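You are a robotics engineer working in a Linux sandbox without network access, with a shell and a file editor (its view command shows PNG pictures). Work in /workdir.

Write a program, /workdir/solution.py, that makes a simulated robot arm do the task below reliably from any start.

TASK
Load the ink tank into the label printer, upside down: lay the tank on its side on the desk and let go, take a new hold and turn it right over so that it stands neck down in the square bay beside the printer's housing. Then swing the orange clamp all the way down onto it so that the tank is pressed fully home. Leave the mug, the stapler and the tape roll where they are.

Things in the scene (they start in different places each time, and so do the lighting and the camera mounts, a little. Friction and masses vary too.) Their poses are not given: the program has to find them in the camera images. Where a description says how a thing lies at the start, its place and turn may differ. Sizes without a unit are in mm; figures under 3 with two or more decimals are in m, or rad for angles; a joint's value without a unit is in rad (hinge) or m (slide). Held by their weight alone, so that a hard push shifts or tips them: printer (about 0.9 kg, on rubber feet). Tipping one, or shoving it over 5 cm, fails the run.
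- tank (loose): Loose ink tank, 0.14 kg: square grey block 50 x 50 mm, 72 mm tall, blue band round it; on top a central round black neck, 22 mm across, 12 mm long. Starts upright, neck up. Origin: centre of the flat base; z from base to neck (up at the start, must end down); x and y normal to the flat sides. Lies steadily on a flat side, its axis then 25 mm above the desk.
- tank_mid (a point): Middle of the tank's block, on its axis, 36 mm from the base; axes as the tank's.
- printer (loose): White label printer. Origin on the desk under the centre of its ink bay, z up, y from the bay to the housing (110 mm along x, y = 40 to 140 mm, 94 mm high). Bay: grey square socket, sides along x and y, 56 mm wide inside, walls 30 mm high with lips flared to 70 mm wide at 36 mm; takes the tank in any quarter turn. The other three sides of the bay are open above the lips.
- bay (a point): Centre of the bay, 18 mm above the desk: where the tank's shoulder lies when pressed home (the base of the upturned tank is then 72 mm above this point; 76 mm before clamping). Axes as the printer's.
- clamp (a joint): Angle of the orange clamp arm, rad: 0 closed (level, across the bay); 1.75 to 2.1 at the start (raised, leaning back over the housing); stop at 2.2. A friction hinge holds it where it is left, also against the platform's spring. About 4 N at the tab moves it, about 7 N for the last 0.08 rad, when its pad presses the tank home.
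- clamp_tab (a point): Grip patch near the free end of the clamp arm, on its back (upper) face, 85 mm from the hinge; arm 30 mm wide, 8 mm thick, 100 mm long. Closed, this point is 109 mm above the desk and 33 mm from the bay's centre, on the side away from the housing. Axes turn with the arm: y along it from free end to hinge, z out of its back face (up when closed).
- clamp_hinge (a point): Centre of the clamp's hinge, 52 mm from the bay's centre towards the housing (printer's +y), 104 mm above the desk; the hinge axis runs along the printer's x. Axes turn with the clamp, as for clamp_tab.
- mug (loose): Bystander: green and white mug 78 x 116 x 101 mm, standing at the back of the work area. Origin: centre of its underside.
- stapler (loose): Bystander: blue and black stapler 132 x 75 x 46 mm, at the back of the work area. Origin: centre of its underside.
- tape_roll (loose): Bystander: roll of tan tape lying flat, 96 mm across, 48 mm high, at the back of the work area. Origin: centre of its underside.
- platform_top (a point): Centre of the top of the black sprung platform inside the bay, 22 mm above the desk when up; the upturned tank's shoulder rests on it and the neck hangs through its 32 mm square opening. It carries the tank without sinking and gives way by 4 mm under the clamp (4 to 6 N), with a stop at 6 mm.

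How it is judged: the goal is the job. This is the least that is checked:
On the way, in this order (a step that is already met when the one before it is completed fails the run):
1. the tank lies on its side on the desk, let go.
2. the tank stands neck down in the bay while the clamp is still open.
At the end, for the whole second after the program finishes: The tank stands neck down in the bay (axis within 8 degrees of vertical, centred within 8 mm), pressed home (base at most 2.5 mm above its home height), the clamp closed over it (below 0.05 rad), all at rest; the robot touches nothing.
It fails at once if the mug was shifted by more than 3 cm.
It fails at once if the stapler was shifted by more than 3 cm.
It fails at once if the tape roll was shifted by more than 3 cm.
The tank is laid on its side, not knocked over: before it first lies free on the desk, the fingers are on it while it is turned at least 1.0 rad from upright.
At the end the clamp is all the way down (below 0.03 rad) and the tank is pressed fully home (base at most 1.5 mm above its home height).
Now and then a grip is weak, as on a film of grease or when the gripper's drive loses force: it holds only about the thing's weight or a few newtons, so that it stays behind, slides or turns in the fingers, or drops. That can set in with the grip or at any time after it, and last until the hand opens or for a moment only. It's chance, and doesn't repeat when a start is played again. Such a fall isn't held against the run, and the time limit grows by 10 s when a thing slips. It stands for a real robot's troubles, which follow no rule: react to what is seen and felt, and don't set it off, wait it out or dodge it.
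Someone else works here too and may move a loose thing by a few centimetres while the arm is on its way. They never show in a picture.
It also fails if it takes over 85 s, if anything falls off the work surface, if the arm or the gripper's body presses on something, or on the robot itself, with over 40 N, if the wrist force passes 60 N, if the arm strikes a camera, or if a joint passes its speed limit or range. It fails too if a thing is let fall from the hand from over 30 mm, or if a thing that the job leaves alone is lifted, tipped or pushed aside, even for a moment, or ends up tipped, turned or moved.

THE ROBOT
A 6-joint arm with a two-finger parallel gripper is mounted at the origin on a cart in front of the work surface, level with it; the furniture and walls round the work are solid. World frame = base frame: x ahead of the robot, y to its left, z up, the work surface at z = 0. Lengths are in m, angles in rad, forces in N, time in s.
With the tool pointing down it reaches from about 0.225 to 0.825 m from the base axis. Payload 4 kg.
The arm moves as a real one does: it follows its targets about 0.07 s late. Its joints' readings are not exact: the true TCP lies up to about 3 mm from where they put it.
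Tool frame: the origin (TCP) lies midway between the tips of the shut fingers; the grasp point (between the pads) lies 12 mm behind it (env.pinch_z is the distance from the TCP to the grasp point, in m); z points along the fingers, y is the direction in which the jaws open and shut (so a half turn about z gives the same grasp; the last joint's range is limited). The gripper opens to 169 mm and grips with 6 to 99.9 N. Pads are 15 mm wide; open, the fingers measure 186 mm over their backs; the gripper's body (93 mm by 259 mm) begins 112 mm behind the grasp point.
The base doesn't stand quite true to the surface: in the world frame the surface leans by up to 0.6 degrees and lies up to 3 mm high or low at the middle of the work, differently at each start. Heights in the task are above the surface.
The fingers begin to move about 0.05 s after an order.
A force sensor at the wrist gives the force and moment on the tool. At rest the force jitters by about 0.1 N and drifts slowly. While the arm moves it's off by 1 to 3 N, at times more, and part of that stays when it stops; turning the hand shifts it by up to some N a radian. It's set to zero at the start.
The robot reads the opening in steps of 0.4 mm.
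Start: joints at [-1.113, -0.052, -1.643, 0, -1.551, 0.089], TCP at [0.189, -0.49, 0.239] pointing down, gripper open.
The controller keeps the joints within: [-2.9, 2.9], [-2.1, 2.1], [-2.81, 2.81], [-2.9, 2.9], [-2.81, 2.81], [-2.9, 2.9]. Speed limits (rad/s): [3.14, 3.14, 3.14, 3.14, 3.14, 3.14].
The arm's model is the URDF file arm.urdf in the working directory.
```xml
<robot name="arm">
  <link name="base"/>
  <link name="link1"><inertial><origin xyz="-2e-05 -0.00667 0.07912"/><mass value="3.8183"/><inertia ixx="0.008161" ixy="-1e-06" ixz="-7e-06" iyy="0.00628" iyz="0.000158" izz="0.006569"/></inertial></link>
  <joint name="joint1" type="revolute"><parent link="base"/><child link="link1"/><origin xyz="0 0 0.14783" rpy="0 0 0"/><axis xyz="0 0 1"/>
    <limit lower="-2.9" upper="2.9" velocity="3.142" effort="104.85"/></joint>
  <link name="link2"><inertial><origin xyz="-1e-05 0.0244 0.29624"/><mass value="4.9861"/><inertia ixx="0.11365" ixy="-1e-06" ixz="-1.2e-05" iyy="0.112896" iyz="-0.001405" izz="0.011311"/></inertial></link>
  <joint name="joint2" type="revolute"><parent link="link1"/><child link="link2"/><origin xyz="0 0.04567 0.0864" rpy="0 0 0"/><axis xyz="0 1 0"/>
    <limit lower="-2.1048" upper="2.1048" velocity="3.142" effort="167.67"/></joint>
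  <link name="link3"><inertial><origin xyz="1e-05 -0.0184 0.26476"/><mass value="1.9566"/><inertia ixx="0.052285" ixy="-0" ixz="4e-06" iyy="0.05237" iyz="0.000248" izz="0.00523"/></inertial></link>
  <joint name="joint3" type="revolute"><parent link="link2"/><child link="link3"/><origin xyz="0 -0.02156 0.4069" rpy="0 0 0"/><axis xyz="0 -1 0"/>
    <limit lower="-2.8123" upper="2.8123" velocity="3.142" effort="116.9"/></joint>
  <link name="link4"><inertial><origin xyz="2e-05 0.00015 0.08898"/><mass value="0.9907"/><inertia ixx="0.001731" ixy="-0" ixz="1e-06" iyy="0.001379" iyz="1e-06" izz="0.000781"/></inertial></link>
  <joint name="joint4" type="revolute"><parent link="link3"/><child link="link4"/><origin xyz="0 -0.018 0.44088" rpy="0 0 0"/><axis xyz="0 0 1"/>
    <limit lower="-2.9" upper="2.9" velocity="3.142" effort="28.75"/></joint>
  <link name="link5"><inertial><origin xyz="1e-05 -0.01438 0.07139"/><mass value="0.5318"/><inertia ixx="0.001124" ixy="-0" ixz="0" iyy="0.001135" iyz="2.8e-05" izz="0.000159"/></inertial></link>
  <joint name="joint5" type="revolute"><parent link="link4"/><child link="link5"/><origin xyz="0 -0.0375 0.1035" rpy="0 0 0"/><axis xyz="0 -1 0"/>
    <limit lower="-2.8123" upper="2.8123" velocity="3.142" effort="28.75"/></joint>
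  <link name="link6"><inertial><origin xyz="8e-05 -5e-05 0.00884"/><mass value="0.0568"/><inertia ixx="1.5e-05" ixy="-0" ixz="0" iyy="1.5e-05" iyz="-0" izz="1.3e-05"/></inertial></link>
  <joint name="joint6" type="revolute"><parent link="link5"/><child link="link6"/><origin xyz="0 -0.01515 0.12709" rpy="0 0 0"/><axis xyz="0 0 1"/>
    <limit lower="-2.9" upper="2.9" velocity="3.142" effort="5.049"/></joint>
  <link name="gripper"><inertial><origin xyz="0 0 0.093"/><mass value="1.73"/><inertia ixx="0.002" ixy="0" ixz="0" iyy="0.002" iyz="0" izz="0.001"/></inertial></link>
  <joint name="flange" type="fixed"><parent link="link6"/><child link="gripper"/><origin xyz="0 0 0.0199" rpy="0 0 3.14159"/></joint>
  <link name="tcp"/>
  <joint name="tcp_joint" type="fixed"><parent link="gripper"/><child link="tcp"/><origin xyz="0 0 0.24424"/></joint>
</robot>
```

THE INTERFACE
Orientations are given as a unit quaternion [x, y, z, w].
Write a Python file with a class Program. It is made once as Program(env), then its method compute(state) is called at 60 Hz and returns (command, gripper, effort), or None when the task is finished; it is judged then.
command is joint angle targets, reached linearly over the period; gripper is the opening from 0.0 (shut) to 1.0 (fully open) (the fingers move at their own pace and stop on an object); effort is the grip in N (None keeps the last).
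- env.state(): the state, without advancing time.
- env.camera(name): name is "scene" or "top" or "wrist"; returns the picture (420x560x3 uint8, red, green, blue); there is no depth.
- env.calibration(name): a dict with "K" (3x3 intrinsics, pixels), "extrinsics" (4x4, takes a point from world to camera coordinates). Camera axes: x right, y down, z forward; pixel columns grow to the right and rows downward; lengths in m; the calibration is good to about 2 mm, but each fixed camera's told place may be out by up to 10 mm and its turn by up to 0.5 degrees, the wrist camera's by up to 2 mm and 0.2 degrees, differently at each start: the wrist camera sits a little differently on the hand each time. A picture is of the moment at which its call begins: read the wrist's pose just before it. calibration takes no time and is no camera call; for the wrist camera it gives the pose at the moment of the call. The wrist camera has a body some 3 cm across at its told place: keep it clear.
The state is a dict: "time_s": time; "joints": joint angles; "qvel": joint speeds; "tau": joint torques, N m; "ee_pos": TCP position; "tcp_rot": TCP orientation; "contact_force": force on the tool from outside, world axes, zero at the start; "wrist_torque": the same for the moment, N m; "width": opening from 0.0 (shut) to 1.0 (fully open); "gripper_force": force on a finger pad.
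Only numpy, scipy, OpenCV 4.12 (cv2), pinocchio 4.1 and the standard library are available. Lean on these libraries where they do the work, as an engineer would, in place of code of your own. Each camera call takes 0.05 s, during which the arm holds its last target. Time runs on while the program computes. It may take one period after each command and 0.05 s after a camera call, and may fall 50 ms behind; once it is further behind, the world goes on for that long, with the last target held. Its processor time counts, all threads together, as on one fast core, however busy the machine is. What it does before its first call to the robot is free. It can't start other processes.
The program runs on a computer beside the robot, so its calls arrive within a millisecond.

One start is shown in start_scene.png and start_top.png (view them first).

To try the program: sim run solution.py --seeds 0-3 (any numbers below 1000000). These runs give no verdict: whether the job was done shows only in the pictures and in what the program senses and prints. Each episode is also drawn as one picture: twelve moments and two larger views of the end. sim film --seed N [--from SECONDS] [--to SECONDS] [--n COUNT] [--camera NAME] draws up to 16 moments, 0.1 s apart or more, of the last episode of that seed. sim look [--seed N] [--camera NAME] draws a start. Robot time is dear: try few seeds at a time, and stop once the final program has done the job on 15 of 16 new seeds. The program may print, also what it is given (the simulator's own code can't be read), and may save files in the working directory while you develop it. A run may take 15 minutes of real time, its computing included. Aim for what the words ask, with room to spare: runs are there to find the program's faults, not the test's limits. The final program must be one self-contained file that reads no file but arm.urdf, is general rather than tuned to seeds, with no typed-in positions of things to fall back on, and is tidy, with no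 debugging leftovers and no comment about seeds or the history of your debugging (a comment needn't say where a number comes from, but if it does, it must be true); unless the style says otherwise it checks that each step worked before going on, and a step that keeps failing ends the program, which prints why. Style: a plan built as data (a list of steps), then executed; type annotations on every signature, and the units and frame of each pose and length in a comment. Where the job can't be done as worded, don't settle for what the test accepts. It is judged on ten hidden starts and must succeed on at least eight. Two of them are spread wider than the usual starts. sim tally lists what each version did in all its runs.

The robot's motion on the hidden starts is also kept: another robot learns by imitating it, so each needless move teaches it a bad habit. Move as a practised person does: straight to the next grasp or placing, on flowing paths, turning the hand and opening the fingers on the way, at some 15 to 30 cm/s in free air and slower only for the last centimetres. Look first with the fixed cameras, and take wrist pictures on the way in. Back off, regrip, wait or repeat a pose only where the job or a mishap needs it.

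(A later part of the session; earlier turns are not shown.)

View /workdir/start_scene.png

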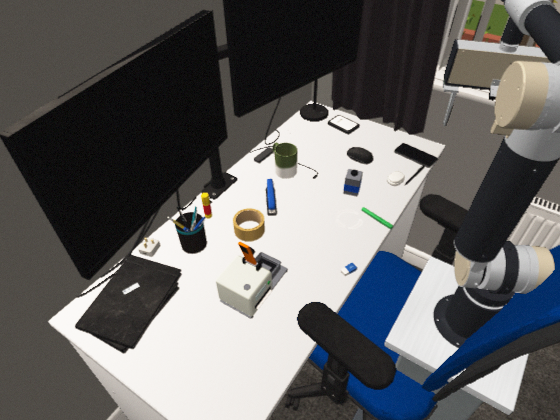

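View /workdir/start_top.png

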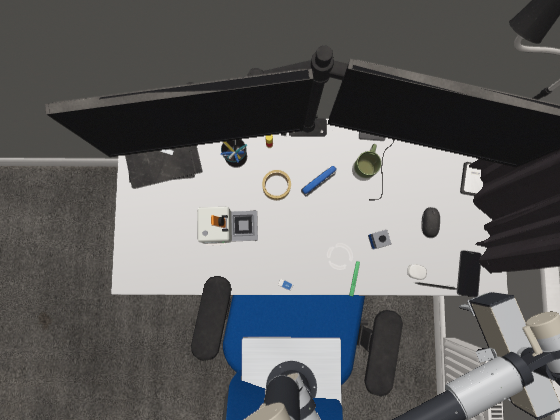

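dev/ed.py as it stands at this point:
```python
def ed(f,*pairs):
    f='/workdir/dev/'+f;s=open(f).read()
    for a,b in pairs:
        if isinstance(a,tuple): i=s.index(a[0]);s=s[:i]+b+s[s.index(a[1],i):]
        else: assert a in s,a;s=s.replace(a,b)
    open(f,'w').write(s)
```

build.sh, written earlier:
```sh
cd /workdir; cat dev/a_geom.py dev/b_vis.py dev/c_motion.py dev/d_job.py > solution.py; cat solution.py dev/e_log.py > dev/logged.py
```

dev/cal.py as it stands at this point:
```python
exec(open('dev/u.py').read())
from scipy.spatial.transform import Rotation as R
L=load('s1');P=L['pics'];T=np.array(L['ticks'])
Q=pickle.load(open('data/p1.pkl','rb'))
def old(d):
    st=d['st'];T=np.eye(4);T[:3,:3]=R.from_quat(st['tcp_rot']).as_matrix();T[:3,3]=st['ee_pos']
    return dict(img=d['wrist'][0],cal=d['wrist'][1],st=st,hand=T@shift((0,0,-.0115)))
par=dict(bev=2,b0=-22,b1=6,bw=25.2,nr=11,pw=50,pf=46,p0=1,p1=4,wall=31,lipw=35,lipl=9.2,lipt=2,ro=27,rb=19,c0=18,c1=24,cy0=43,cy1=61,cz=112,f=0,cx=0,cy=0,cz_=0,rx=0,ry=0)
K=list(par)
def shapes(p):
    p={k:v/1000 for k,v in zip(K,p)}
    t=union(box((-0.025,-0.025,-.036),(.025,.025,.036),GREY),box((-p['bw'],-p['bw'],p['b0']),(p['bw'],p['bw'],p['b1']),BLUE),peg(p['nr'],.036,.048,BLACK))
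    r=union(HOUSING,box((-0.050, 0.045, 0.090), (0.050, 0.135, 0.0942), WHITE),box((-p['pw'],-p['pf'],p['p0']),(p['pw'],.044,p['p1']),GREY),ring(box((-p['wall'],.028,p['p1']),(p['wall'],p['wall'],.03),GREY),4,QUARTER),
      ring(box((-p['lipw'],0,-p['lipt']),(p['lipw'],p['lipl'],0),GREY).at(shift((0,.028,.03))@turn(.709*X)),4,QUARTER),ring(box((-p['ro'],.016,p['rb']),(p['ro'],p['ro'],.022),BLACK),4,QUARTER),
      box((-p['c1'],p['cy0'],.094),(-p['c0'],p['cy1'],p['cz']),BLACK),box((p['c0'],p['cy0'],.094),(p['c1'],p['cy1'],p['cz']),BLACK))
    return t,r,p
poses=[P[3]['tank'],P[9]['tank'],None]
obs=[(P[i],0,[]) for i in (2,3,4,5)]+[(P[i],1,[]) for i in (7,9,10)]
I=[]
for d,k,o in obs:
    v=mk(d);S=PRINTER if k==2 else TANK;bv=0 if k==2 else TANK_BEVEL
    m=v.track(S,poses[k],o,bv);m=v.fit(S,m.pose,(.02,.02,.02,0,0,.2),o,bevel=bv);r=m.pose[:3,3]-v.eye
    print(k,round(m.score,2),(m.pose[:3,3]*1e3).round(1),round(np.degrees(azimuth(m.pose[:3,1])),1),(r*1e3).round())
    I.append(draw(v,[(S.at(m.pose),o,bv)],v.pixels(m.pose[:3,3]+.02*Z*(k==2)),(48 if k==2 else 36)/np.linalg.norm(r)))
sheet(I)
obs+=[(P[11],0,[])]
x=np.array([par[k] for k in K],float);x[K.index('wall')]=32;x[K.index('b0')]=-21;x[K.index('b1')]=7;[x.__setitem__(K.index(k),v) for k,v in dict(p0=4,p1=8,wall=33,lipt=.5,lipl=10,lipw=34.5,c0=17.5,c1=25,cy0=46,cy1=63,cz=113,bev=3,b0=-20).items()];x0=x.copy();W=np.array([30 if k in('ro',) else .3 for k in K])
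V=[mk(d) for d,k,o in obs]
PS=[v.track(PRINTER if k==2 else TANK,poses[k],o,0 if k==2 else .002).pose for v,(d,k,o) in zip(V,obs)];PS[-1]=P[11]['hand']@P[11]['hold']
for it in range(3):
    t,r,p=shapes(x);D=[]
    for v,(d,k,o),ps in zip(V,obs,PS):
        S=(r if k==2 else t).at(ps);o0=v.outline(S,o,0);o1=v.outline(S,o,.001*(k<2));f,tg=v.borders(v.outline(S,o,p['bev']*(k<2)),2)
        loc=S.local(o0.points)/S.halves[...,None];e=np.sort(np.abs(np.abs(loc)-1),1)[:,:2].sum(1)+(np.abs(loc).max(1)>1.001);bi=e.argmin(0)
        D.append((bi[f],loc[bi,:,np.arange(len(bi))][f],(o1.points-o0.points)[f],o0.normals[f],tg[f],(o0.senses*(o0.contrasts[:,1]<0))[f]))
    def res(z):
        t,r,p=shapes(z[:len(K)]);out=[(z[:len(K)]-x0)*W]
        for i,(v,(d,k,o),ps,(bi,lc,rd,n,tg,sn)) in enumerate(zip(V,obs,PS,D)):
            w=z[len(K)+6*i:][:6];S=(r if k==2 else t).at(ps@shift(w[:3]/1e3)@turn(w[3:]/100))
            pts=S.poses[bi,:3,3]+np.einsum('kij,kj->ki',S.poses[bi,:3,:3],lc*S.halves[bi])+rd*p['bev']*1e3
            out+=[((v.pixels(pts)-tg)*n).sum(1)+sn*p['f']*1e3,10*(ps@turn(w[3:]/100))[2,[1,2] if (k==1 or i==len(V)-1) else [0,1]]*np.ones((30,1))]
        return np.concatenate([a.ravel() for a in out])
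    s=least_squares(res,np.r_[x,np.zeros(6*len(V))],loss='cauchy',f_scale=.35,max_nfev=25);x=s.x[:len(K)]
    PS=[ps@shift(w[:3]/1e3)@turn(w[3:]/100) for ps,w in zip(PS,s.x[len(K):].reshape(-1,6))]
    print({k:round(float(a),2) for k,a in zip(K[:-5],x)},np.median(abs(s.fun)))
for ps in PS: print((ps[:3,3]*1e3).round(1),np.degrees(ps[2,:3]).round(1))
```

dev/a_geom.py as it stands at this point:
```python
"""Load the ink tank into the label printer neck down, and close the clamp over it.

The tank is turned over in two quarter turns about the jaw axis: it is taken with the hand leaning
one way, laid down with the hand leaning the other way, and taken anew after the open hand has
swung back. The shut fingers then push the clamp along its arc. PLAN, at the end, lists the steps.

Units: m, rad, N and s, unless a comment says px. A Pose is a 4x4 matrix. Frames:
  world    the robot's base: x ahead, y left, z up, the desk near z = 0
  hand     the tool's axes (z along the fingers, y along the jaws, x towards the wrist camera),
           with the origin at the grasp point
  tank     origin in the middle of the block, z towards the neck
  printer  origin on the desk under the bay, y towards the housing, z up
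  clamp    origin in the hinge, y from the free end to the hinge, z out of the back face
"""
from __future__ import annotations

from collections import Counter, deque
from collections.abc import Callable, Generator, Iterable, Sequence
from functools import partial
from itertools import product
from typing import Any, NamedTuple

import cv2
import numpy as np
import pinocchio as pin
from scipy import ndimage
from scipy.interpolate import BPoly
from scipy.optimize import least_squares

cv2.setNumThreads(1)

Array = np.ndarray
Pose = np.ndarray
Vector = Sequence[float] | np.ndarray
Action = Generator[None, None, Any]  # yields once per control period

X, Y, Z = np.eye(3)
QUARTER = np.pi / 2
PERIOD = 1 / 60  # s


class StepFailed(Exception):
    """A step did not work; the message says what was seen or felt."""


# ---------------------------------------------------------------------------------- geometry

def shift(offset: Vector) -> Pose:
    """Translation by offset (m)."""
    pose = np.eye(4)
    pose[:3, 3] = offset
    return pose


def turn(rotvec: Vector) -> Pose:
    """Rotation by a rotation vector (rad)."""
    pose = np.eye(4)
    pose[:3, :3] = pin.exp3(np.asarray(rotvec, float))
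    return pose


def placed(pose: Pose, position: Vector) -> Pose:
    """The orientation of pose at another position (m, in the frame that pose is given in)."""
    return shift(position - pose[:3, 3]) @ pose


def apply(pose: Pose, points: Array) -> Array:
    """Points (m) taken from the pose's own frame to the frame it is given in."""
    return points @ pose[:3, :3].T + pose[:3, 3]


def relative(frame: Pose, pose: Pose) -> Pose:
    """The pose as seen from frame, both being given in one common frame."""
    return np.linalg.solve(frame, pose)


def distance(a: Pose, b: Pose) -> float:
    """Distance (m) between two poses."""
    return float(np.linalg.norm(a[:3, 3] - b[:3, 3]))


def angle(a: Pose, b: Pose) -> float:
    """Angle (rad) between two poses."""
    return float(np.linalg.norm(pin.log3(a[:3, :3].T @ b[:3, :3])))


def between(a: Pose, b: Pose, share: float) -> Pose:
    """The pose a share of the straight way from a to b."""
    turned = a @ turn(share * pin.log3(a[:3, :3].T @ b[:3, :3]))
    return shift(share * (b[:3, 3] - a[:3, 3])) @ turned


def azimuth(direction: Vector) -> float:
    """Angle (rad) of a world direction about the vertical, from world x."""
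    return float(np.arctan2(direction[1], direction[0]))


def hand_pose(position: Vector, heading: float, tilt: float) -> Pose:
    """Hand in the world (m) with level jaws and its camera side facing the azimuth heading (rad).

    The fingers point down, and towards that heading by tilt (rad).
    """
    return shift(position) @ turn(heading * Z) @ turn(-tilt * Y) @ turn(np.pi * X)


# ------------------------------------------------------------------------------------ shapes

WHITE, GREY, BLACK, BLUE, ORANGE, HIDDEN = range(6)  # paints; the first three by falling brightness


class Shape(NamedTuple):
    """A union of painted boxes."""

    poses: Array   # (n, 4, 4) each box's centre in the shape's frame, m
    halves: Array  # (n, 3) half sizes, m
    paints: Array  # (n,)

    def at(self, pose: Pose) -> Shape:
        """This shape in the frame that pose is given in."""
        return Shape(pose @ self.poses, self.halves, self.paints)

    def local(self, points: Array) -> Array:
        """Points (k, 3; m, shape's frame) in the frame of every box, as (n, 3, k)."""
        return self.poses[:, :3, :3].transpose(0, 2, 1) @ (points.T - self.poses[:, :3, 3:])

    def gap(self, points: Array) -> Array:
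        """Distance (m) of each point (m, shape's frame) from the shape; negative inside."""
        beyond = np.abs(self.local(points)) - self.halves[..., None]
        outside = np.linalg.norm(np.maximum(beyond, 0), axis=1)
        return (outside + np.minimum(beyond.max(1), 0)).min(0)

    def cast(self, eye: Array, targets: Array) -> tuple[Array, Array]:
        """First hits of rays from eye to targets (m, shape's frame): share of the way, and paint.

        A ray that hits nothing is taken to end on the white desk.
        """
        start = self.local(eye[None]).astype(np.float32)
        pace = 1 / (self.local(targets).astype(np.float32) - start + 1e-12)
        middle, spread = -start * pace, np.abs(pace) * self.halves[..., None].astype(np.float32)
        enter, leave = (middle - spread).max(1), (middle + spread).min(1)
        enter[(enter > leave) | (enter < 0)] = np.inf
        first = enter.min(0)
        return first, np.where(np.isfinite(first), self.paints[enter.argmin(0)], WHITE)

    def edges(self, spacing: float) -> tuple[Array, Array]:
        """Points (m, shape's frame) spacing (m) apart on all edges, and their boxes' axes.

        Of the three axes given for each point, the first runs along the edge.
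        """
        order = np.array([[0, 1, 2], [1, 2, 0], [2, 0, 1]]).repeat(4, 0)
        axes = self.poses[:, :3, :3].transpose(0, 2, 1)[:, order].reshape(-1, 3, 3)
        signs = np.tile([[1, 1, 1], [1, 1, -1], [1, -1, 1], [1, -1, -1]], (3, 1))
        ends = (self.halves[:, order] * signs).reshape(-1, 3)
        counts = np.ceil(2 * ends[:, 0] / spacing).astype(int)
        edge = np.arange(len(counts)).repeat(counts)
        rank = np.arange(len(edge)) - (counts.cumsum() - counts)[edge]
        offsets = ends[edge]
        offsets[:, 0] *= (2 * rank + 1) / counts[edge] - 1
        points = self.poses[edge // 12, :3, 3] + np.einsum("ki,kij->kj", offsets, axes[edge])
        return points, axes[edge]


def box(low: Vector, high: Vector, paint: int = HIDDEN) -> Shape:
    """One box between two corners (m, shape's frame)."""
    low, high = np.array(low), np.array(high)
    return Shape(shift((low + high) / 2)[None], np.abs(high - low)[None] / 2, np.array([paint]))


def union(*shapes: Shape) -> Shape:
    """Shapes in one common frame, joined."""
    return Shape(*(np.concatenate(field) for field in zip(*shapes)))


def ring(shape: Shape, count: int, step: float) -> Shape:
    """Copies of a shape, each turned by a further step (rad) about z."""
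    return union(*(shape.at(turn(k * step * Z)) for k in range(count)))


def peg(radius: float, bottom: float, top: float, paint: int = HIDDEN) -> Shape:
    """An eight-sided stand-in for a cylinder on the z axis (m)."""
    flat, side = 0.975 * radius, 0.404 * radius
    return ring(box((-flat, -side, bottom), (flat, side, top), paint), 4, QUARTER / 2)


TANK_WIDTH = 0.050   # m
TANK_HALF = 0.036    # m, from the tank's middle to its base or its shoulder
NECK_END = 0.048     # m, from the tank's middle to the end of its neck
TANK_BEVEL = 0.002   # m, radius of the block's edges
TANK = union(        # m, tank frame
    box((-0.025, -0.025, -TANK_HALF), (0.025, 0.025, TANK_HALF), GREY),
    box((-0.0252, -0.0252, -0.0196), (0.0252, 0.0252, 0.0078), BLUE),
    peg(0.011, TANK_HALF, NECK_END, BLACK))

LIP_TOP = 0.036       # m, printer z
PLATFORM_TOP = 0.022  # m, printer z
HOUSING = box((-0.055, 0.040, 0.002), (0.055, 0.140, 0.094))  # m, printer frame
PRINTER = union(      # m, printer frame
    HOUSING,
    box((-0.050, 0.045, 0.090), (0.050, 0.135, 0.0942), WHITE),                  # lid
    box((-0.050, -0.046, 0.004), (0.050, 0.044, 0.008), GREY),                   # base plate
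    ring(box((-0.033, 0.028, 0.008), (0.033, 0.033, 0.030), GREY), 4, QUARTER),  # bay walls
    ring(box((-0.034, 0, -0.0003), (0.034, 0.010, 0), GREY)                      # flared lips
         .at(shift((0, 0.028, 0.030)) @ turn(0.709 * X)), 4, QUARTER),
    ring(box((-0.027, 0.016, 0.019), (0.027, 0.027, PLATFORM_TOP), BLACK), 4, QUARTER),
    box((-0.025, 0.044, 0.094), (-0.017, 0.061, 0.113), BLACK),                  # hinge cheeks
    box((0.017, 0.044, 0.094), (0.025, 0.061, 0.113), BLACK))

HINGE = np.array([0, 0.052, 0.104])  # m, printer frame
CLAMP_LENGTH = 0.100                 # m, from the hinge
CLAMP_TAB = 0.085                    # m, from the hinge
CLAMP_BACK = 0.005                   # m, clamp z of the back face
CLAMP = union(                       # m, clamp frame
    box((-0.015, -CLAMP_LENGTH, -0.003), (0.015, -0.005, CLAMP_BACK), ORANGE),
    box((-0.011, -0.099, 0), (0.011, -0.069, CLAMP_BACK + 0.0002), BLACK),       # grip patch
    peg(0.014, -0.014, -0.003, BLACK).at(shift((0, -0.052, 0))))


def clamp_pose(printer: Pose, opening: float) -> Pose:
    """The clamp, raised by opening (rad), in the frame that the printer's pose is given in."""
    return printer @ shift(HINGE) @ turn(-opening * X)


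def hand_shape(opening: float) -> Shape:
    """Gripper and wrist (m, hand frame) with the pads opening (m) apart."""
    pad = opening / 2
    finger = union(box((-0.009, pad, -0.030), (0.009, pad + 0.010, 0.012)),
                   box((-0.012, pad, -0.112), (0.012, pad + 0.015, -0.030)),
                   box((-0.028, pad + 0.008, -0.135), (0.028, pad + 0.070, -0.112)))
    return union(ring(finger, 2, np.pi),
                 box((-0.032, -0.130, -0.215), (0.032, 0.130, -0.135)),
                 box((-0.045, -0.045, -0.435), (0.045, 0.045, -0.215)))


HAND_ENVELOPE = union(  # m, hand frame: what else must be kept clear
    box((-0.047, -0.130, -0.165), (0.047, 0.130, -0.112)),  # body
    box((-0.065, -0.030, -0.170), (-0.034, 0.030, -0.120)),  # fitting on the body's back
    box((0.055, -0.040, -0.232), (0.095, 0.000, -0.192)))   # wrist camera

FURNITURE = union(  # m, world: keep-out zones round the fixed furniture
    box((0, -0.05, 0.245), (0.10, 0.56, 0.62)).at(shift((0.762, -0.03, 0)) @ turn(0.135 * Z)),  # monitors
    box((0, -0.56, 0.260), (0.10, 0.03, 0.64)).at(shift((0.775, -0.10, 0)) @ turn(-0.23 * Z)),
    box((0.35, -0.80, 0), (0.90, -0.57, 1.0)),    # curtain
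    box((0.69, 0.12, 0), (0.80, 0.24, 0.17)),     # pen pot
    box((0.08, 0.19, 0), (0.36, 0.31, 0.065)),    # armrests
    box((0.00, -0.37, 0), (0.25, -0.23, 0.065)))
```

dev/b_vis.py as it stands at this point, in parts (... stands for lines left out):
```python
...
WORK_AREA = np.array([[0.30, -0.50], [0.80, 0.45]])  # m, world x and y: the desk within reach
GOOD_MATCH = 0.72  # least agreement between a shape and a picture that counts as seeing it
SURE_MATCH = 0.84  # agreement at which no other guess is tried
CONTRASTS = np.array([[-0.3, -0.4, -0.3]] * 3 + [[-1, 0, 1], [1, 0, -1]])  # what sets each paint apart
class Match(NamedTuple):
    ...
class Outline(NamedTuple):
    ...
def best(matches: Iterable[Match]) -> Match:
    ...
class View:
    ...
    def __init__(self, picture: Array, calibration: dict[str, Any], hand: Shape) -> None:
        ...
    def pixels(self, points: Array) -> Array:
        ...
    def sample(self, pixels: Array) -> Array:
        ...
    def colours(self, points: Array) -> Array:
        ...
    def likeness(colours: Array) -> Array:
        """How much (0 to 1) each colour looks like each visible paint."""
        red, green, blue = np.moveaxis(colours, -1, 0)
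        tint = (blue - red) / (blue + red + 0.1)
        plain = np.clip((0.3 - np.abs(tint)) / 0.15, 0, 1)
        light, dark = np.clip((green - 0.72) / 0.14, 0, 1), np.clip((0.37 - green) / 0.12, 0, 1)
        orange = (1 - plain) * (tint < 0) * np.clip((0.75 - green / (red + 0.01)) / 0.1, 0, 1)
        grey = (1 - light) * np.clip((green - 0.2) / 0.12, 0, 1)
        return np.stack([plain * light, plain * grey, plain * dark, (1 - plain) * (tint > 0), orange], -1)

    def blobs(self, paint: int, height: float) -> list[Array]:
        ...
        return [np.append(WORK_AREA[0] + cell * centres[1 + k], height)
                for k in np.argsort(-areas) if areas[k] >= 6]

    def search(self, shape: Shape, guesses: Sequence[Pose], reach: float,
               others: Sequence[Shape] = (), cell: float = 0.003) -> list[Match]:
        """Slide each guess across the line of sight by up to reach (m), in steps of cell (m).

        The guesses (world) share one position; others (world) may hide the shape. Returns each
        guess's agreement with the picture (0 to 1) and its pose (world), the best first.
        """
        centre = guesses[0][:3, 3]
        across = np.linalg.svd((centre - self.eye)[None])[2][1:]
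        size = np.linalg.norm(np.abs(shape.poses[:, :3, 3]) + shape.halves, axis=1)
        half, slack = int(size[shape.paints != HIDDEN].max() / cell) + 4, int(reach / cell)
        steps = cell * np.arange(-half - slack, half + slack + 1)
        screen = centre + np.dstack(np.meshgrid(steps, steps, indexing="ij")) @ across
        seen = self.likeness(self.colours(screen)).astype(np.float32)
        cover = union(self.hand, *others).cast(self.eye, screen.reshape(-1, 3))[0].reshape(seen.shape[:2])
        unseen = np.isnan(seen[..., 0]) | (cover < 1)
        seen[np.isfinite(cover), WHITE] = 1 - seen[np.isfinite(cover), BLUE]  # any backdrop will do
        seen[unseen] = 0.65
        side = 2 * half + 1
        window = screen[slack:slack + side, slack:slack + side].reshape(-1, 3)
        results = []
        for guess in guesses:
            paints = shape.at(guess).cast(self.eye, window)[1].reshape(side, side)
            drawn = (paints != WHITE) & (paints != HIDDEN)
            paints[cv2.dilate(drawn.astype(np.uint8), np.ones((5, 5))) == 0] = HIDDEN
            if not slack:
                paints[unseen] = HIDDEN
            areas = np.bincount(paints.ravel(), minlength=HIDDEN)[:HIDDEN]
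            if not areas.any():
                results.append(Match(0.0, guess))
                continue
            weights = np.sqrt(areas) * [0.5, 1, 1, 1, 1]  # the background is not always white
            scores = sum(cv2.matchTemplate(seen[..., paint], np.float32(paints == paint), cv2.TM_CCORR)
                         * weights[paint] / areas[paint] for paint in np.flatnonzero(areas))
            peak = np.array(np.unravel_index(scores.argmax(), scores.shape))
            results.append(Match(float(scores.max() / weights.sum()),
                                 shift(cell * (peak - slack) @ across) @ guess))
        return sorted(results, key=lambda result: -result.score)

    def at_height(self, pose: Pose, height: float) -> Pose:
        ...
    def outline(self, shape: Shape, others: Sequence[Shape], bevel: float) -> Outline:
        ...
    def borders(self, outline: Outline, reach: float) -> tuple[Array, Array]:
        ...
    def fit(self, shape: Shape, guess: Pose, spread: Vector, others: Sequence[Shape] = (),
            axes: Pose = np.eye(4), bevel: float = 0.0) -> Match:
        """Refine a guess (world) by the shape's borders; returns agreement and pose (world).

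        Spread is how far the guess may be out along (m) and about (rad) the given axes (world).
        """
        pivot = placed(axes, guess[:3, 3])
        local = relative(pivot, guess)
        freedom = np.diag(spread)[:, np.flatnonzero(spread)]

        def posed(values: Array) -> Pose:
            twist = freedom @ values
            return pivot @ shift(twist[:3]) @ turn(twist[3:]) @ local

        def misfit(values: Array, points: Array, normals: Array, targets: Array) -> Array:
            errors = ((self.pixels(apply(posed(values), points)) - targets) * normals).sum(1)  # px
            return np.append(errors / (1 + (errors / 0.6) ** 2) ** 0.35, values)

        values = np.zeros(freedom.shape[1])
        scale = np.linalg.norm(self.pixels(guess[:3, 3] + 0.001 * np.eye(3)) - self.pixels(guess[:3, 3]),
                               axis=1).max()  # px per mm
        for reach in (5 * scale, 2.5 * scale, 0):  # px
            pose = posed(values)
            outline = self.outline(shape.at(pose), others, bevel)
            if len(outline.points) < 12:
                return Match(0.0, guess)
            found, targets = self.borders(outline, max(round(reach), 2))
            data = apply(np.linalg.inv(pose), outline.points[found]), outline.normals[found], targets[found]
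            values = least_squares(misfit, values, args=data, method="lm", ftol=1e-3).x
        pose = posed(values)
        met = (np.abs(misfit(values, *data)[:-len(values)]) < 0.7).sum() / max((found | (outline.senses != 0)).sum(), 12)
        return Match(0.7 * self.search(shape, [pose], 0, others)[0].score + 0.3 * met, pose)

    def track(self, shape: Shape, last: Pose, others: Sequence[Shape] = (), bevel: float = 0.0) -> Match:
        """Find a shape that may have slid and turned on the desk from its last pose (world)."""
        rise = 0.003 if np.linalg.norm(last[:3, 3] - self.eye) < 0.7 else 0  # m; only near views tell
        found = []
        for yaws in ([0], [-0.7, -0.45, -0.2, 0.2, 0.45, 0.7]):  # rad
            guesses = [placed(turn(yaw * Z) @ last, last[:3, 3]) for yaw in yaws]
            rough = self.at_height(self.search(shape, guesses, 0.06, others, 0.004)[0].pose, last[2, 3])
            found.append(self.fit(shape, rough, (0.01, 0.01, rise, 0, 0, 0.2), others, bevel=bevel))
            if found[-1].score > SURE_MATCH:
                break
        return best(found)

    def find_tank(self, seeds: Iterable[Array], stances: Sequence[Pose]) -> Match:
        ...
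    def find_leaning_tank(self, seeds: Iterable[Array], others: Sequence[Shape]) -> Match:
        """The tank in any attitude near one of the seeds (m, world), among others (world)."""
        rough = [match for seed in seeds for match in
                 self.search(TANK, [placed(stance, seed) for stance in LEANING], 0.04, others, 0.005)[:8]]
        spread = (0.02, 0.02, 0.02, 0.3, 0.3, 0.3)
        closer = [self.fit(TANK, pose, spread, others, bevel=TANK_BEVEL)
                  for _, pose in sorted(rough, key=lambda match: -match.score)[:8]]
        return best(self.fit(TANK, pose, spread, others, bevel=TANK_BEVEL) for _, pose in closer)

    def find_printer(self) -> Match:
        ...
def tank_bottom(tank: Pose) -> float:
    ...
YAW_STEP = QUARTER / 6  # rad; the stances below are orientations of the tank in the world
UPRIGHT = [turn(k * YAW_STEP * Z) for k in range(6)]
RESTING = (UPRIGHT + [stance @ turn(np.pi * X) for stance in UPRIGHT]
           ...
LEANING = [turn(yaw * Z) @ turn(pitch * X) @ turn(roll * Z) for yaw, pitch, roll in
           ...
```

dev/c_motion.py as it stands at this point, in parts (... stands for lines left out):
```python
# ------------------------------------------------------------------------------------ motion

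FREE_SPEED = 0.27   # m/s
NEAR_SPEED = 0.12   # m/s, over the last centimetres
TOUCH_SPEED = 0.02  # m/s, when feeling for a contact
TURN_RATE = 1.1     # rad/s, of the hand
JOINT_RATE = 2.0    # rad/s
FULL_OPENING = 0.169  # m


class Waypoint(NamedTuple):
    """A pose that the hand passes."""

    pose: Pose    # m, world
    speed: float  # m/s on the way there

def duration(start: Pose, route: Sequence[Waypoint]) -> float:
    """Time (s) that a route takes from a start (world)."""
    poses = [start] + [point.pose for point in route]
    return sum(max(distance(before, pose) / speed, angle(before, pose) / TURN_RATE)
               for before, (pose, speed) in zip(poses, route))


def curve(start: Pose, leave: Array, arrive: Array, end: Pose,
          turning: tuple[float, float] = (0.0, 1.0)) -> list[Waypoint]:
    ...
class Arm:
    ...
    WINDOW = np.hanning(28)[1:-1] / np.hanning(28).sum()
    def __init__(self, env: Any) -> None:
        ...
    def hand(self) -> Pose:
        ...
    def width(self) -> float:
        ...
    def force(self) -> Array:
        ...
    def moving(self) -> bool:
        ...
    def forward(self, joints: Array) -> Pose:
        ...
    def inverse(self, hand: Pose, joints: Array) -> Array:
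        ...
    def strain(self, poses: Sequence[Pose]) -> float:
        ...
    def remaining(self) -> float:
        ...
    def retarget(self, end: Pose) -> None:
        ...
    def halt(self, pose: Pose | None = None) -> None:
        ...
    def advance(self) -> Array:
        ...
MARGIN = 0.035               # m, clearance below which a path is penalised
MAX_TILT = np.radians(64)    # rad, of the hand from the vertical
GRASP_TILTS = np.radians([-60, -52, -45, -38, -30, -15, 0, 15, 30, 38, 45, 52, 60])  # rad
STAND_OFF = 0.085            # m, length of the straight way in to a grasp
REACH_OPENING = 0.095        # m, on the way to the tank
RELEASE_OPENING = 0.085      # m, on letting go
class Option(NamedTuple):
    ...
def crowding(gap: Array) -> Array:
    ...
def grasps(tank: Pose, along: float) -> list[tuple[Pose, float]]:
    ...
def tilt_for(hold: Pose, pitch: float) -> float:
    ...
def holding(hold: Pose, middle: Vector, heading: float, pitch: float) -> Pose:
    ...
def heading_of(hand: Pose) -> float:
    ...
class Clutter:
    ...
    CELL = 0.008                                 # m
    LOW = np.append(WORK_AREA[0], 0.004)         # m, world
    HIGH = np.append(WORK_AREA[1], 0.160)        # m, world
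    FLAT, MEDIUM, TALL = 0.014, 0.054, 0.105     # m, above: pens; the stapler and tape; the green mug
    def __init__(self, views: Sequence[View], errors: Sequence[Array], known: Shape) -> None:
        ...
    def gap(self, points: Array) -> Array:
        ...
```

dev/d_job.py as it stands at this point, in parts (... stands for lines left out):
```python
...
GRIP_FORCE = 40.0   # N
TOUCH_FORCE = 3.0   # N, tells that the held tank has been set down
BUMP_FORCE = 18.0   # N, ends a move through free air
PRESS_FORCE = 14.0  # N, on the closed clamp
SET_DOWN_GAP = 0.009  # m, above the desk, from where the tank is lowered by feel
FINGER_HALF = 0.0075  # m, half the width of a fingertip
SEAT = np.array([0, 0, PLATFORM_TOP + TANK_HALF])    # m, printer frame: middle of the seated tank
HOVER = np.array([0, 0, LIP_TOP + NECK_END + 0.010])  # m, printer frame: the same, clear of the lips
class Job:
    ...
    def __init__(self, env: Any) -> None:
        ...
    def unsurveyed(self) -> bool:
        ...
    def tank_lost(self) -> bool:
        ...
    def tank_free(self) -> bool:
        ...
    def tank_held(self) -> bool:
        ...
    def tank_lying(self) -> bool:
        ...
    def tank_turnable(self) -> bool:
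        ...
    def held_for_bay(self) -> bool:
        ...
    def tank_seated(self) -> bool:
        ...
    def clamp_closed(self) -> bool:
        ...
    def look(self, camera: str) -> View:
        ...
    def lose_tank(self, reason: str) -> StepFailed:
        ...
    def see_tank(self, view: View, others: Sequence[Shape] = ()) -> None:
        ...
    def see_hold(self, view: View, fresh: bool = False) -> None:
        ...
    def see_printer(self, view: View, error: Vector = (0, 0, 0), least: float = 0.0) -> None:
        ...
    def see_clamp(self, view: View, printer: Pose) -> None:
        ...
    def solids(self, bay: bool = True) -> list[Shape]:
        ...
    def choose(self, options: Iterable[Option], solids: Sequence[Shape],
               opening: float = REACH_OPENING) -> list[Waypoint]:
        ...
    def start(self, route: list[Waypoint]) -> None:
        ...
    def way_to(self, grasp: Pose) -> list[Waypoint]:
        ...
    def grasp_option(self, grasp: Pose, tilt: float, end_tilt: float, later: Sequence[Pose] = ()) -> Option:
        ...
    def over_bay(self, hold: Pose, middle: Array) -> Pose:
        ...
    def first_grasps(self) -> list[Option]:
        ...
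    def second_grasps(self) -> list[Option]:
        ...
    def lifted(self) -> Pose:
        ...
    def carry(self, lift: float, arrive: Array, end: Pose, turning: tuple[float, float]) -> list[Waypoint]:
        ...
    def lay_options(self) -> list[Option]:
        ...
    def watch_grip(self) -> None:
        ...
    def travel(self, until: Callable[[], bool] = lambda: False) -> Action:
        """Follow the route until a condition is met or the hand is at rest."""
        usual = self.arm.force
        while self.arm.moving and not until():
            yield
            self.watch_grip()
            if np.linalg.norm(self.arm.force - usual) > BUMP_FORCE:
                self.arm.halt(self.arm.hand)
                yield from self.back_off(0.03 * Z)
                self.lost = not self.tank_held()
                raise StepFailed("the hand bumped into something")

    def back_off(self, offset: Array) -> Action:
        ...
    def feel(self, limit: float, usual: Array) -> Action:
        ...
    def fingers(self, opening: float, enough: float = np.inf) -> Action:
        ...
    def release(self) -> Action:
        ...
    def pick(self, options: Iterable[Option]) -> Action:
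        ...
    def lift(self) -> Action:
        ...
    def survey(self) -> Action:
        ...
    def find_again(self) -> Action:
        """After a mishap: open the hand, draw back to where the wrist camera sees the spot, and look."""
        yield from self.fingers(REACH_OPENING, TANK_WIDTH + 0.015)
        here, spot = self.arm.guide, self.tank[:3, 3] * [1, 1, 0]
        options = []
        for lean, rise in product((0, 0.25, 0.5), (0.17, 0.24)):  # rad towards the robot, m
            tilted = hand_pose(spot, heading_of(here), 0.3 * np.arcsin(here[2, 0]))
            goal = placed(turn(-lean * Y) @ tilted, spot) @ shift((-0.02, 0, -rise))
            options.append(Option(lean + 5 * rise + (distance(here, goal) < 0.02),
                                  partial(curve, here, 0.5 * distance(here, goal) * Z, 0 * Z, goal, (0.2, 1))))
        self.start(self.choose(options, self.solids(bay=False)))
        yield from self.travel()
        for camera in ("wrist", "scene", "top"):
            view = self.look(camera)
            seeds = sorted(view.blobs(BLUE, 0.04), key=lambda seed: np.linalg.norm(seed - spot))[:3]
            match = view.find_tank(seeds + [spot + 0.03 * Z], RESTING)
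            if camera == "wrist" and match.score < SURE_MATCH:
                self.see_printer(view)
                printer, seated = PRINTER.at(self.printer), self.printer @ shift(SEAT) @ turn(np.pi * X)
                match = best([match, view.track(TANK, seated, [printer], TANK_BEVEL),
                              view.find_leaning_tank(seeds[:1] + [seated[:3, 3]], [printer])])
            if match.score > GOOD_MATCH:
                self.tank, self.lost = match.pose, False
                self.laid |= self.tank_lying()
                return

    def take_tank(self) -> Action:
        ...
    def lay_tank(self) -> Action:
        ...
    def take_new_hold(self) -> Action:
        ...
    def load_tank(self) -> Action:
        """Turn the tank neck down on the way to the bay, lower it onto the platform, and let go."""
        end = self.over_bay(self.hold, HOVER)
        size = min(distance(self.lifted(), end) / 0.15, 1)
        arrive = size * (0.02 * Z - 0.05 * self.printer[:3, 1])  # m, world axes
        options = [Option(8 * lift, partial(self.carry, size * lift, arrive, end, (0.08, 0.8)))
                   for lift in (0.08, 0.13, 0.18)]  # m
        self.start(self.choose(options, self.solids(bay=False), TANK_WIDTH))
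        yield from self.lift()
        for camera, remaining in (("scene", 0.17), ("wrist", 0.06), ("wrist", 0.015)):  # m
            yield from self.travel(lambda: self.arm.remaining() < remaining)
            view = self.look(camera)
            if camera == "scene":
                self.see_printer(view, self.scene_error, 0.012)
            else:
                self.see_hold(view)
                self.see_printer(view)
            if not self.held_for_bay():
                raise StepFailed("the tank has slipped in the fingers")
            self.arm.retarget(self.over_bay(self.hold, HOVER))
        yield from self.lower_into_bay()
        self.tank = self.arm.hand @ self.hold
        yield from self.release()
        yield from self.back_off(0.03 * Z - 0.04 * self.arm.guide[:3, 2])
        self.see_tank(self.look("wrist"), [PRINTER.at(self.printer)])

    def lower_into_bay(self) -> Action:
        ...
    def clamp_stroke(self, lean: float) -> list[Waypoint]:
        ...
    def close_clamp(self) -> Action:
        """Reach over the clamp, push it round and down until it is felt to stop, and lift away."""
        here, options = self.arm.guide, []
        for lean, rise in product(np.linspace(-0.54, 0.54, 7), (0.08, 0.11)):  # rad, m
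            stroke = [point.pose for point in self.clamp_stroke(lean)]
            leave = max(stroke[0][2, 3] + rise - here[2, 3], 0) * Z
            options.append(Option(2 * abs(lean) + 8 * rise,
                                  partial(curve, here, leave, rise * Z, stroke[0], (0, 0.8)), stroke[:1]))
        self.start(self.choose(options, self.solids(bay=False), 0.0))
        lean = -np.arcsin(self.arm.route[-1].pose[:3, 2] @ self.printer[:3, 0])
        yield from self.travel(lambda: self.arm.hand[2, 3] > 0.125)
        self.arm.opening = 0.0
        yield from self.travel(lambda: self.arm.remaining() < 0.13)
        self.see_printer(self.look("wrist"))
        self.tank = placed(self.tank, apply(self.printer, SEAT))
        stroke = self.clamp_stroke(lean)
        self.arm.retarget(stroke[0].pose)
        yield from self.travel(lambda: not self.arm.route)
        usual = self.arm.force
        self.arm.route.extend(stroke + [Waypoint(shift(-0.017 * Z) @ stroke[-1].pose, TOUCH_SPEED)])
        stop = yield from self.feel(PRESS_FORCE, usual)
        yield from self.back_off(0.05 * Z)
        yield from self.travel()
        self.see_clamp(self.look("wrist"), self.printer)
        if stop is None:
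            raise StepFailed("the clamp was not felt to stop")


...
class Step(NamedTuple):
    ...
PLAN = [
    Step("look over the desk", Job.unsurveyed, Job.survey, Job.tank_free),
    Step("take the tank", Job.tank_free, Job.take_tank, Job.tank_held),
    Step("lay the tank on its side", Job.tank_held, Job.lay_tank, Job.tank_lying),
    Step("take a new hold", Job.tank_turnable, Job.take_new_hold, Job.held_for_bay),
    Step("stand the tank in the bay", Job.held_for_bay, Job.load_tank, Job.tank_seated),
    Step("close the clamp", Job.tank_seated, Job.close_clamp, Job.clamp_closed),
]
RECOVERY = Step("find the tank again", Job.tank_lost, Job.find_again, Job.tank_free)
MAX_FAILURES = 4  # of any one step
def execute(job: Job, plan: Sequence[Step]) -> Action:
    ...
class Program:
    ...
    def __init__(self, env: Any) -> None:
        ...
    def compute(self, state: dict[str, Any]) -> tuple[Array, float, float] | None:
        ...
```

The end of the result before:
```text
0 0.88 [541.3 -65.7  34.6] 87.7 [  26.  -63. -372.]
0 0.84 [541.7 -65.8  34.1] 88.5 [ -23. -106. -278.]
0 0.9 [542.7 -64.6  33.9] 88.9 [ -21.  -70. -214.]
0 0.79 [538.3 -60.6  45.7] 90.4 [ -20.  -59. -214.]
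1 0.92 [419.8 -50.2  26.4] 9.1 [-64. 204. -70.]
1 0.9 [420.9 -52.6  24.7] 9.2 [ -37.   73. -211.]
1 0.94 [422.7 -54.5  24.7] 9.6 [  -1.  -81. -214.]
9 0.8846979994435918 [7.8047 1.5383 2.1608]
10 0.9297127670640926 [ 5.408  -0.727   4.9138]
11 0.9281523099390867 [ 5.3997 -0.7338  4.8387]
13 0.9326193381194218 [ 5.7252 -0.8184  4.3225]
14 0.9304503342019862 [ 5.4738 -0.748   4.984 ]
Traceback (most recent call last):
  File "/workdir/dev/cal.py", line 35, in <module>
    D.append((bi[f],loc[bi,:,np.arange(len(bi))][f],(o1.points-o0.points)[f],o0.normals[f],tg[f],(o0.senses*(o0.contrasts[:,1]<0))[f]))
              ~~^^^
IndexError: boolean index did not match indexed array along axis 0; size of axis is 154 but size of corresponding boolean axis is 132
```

```bash
cd /workdir/dev; python - <<'E'
from ed import ed
ed('cal.py',("o0=v.outline(S,o,0)","o0=v.outline(S,o,1e-9)"),("for i in (2,3,4,5)","for i in (2,3,4)"),("obs+=[(P[11],0,[])]","obs+=[(P[11],1,[])]"))
E
cd ..; OMP_NUM_THREADS=1 python dev/cal.py | sed "s/'pw.*'f'/f/"
```

View /workdir/pics/m.png

```text
0 0.88 [541.3 -65.7  34.6] 87.7 [  26.  -63. -372.]
0 0.84 [541.7 -65.8  34.1] 88.5 [ -23. -106. -278.]
0 0.9 [542.7 -64.6  33.9] 88.9 [ -21.  -70. -214.]
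1 0.92 [419.8 -50.2  26.4] 9.1 [-64. 204. -70.]
1 0.9 [420.9 -52.6  24.7] 9.2 [ -37.   73. -211.]
1 0.94 [422.7 -54.5  24.7] 9.6 [  -1.  -81. -214.]
{'bev': 2.3, 'b0': -19.79, 'b1': 7.61, 'bw': 25.05, 'nr': 10.69, f: -0.25} 0.16199566276721544
{'bev': 2.21, 'b0': -19.81, 'b1': 7.52, 'bw': 25.01, 'nr': 10.75, f: -0.11} 0.18171109296500482
{'bev': 2.23, 'b0': -19.79, 'b1': 7.51, 'bw': 24.98, 'nr': 10.75, f: -0.08} 0.1669246035773922
[540.3 -65.   38.4] [-1.5 -0.8 57.3]
[541.6 -65.2  35.5] [-0.4 -0.5 57.3]
[542.8 -64.1  35.5] [-0.1 -0.6 57.3]
[419.7 -50.5  26.5] [-0.7 57.3 -0. ]
[420.9 -52.6  24.5] [-0.5 57.3  0.2]
[422.6 -54.6  25. ] [-0.8 57.3  0. ]
[420.7 -53.7  33.9] [-1.6 57.3 -1.3]
```

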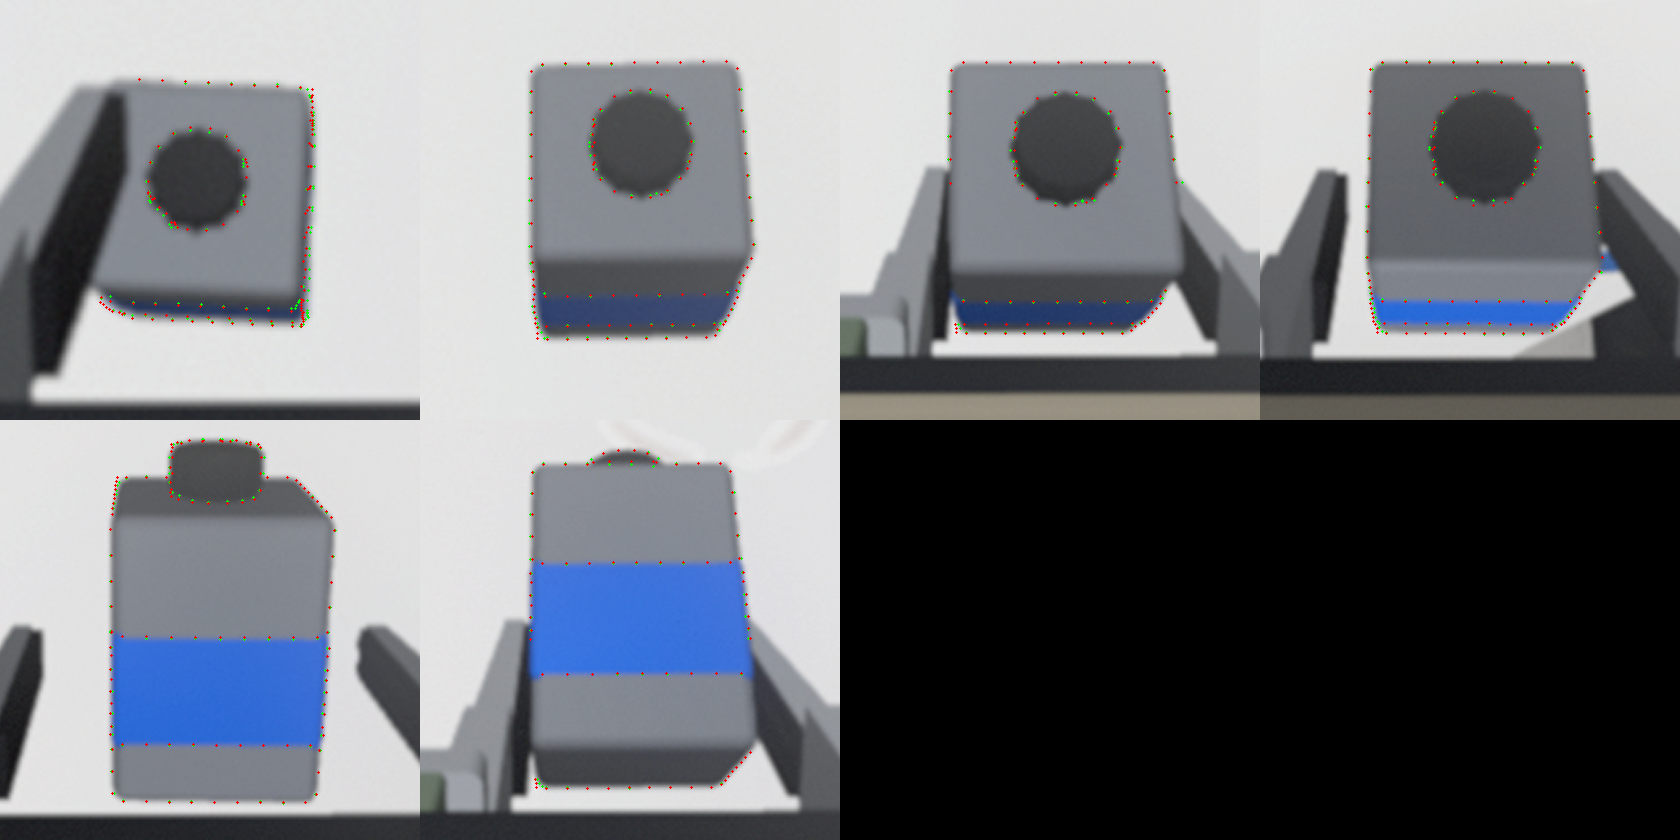

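```bash
cd /workdir/dev; python - <<'E'
from ed import ed
ed('a_geom.py',("box((-0.0252, -0.0252, -0.0196), (0.0252, 0.0252, 0.0078), BLUE)","box((-0.0251, -0.0251, -0.0198), (0.0251, 0.0251, 0.0076), BLUE)"),("TANK_BEVEL = 0.002  ","TANK_BEVEL = 0.0025 "))
ed('b_vis.py',("(0.37 - green)","(0.46 - green)"),
("cell: float = 0.003) -> list[Match]:","cell: float = 0.003, blind: bool = True) -> list[Match]:"),
("            if not slack:\n","            if not blind:\n"),
("""may hide the shape. Returns each
        guess's agreement""","""may hide the shape, and what is
        hidden counts as doubtful if blind is set, else not at all. Returns each
        guess's agreement"""),
("self.search(shape, [pose], 0, others)[0]","self.search(shape, [pose], 0, others, blind=False)[0]"),
("            if found[-1].score > SURE_MATCH:\n","            if found[-1].score > (GOOD_MATCH if distance(found[-1].pose, last) < 0.015 else SURE_MATCH):\n"),
("        return best(self.fit(TANK, pose, spread, others, bevel=TANK_BEVEL) for _, pose in closer)\n","""        score, pose = best(self.fit(TANK, pose, spread, others, bevel=TANK_BEVEL) for _, pose in closer)
        edges = TANK.edges(0.005)[0]
        for height in pose[2, 3] + np.arange(-0.01, 0.03, 0.001):  # its distance: it rests on something
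            rested = self.at_height(pose, height)
            if tank_bottom(rested) > -0.002 and union(*others).gap(apply(rested, edges)).min() > -0.001:
                return Match(score, rested)
        return Match(score, pose)
"""))
ed('c_motion.py',("""    return sum(max(distance(before, pose) / speed, angle(before, pose) / TURN_RATE)
""","""    return sum(max(distance(before, pose) / speed, angle(before, pose) / TURN_RATE,
                   distance(before @ BODY, pose @ BODY) / BODY_SPEED)
"""),("TURN_RATE = 1.1 ","BODY_SPEED = 0.35   # m/s, of the gripper's heavy body\nTURN_RATE = 1.1 "),("FULL_OPENING = 0.169  # m\n","FULL_OPENING = 0.169  # m\nBODY = shift(-0.16 * Z)  # m, hand frame\n"))
ed('d_job.py',
("""        usual = self.arm.force
        while self.arm.moving and not until():
            yield
            self.watch_grip()
            if np.linalg.norm(self.arm.force - usual) > BUMP_FORCE:
""","""        forces = deque([np.zeros(3)] * 5, 5)  # N; their median ignores the jolt after a picture
        while self.arm.moving and not until():
            yield
            self.watch_grip()
            forces.append(self.arm.force)
            if np.linalg.norm(np.median(forces, axis=0)) > BUMP_FORCE:
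"""),
("""                match = best([match, view.track(TANK, seated, [printer], TANK_BEVEL),
                              view.find_leaning_tank(seeds[:1] + [seated[:3, 3]], [printer])])
""","""                match = best([match, view.track(TANK, seated, [printer], TANK_BEVEL)])
                if match.score < SURE_MATCH:
                    match = best([match, view.find_leaning_tank(seeds[:1] + [seated[:3, 3]], [printer])])
"""),
("self.arm.remaining() < 0.13)","self.arm.remaining() < 0.085)"),
("            self.arm.retarget(self.over_bay(self.hold, HOVER))\n","            self.arm.retarget(self.over_bay(self.hold, HOVER))\n            yield\n"))
E
cd ..; sh dev/build.sh; cat dev/logged.py > dev/touch.py; cat >> dev/touch.py <<'E'
def lower(self):
    for aside in (.0025,):
        mid=self.over_bay(self.hold,SEAT+aside*Y+.0035*Z)
        self.arm.route.append(Waypoint(shift(.015*Z)@mid,.06));yield from self.travel()
        self.arm.route.append(Waypoint(mid,.02));r=yield from self.feel(3,self.arm.force);print(f'entry {r}')
    for d in (Y,-Y,X,-X):
        w=self.printer[:3,:3]@d
        for i in range(8): yield
        f0=self.arm.force;self.arm.route.append(Waypoint(shift(.009*w)@mid,.008))
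        while self.arm.moving and (f0-self.arm.force)@w<1.5: yield
        print(f"wall {d} {relative(self.printer,self.arm.hand@self.hold)[:3,3]*1e3}");self.arm.halt();self.arm.route.append(Waypoint(mid,.03));yield from self.travel()
    self.arm.route.append(Waypoint(shift(-.01*Z)@mid,.02));r=yield from self.feel(3,self.arm.force);print(f"floor {relative(self.printer,self.arm.hand@self.hold)[:3,3]*1e3}")
Job.lower_into_bay=lower
E
sim run dev/touch.py --seeds 2-4
```

```text
seed 2: ran (44.28 s, 0.53 s of it while the program computed)
  peaks (forces smoothed over 0.04 s; joint_speed as a share of its limit): {'wrist_N': 21.28, 'joint_speed': 0.61}; upsets: ['tank was moved 19 mm at 1.9 s']
  printed:
     11.40 Could not stand the tank in the bay: the tank stayed behind.
     17.39 entry None
     18.54 wall [0. 1. 0.] [-0.1778  8.3238 60.7762]
     19.61 wall [-0. -1. -0.] [-0.5996  2.5181 61.5443]
     20.93 wall [1. 0. 0.] [ 3.6868  2.4865 61.5207]
     22.18 wall [-1. -0. -0.] [-2.0707  2.4276 61.4421]
     23.34 floor [ 0.656   2.4359 54.7772]
     30.52 Could not close the clamp: its result is not what was wanted.
     34.52 Could not close the clamp: its result is not what was wanted.
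     38.69 Could not close the clamp: its result is not what was wanted.
     42.98 Could not close the clamp: its result is not what was wanted.
     42.98 Giving up: this step has failed 4 times.
    data/r_52645 weak grip [10.9833 11.1833]
seed 3: ran (2.46 s, 0.76 s of it while the program computed)
  peaks (forces smoothed over 0.04 s; joint_speed as a share of its limit): {'wrist_N': 0.05, 'joint_speed': 0.0}
  printed:
      0.32 Could not look over the desk: the top camera does not show both the printer and the tank.
      0.61 Could not look over the desk: the top camera does not show both the printer and the tank.
      0.88 Could not look over the desk: the top camera does not show both the printer and the tank.
      1.16 Could not look over the desk: the top camera does not show both the printer and the tank.
      1.16 Giving up: this step has failed 4 times.
    data/r_49531 weak grip None
seed 4: ran (39.25 s, 0.28 s of it while the program computed)
  peaks (forces smoothed over 0.04 s; joint_speed as a share of its limit): {'wrist_N': 18.44, 'joint_speed': 0.5}
  printed:
      9.57 Could not stand the tank in the bay: the tank stayed behind.
     15.27 entry None
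     16.05 wall [0. 1. 0.] [ 0.2061  4.677  61.0522]
     17.65 wall [-0. -1. -0.] [-0.6029 -1.199  61.8849]
     19.12 wall [1. 0. 0.] [ 2.784   2.5963 61.3782]
     20.55 wall [-1. -0. -0.] [-3.0673  2.0072 61.5906]
     21.45 floor [-0.3413  2.6796 60.4106]
     26.20 Could not close the clamp: its result is not what was wanted.
     30.37 Could not close the clamp: its result is not what was wanted.
     34.20 Could not close the clamp: its result is not what was wanted.
     37.95 Could not close the clamp: its result is not what was wanted.
     37.95 Giving up: this step has failed 4 times.
    data/r_58857 weak grip [4.1667 9.35  ]
seed 2 drawn, picture: /workdir/pics/film_8_2.png
seed 4 drawn, picture: /workdir/pics/film_8_4.png
3 run
```

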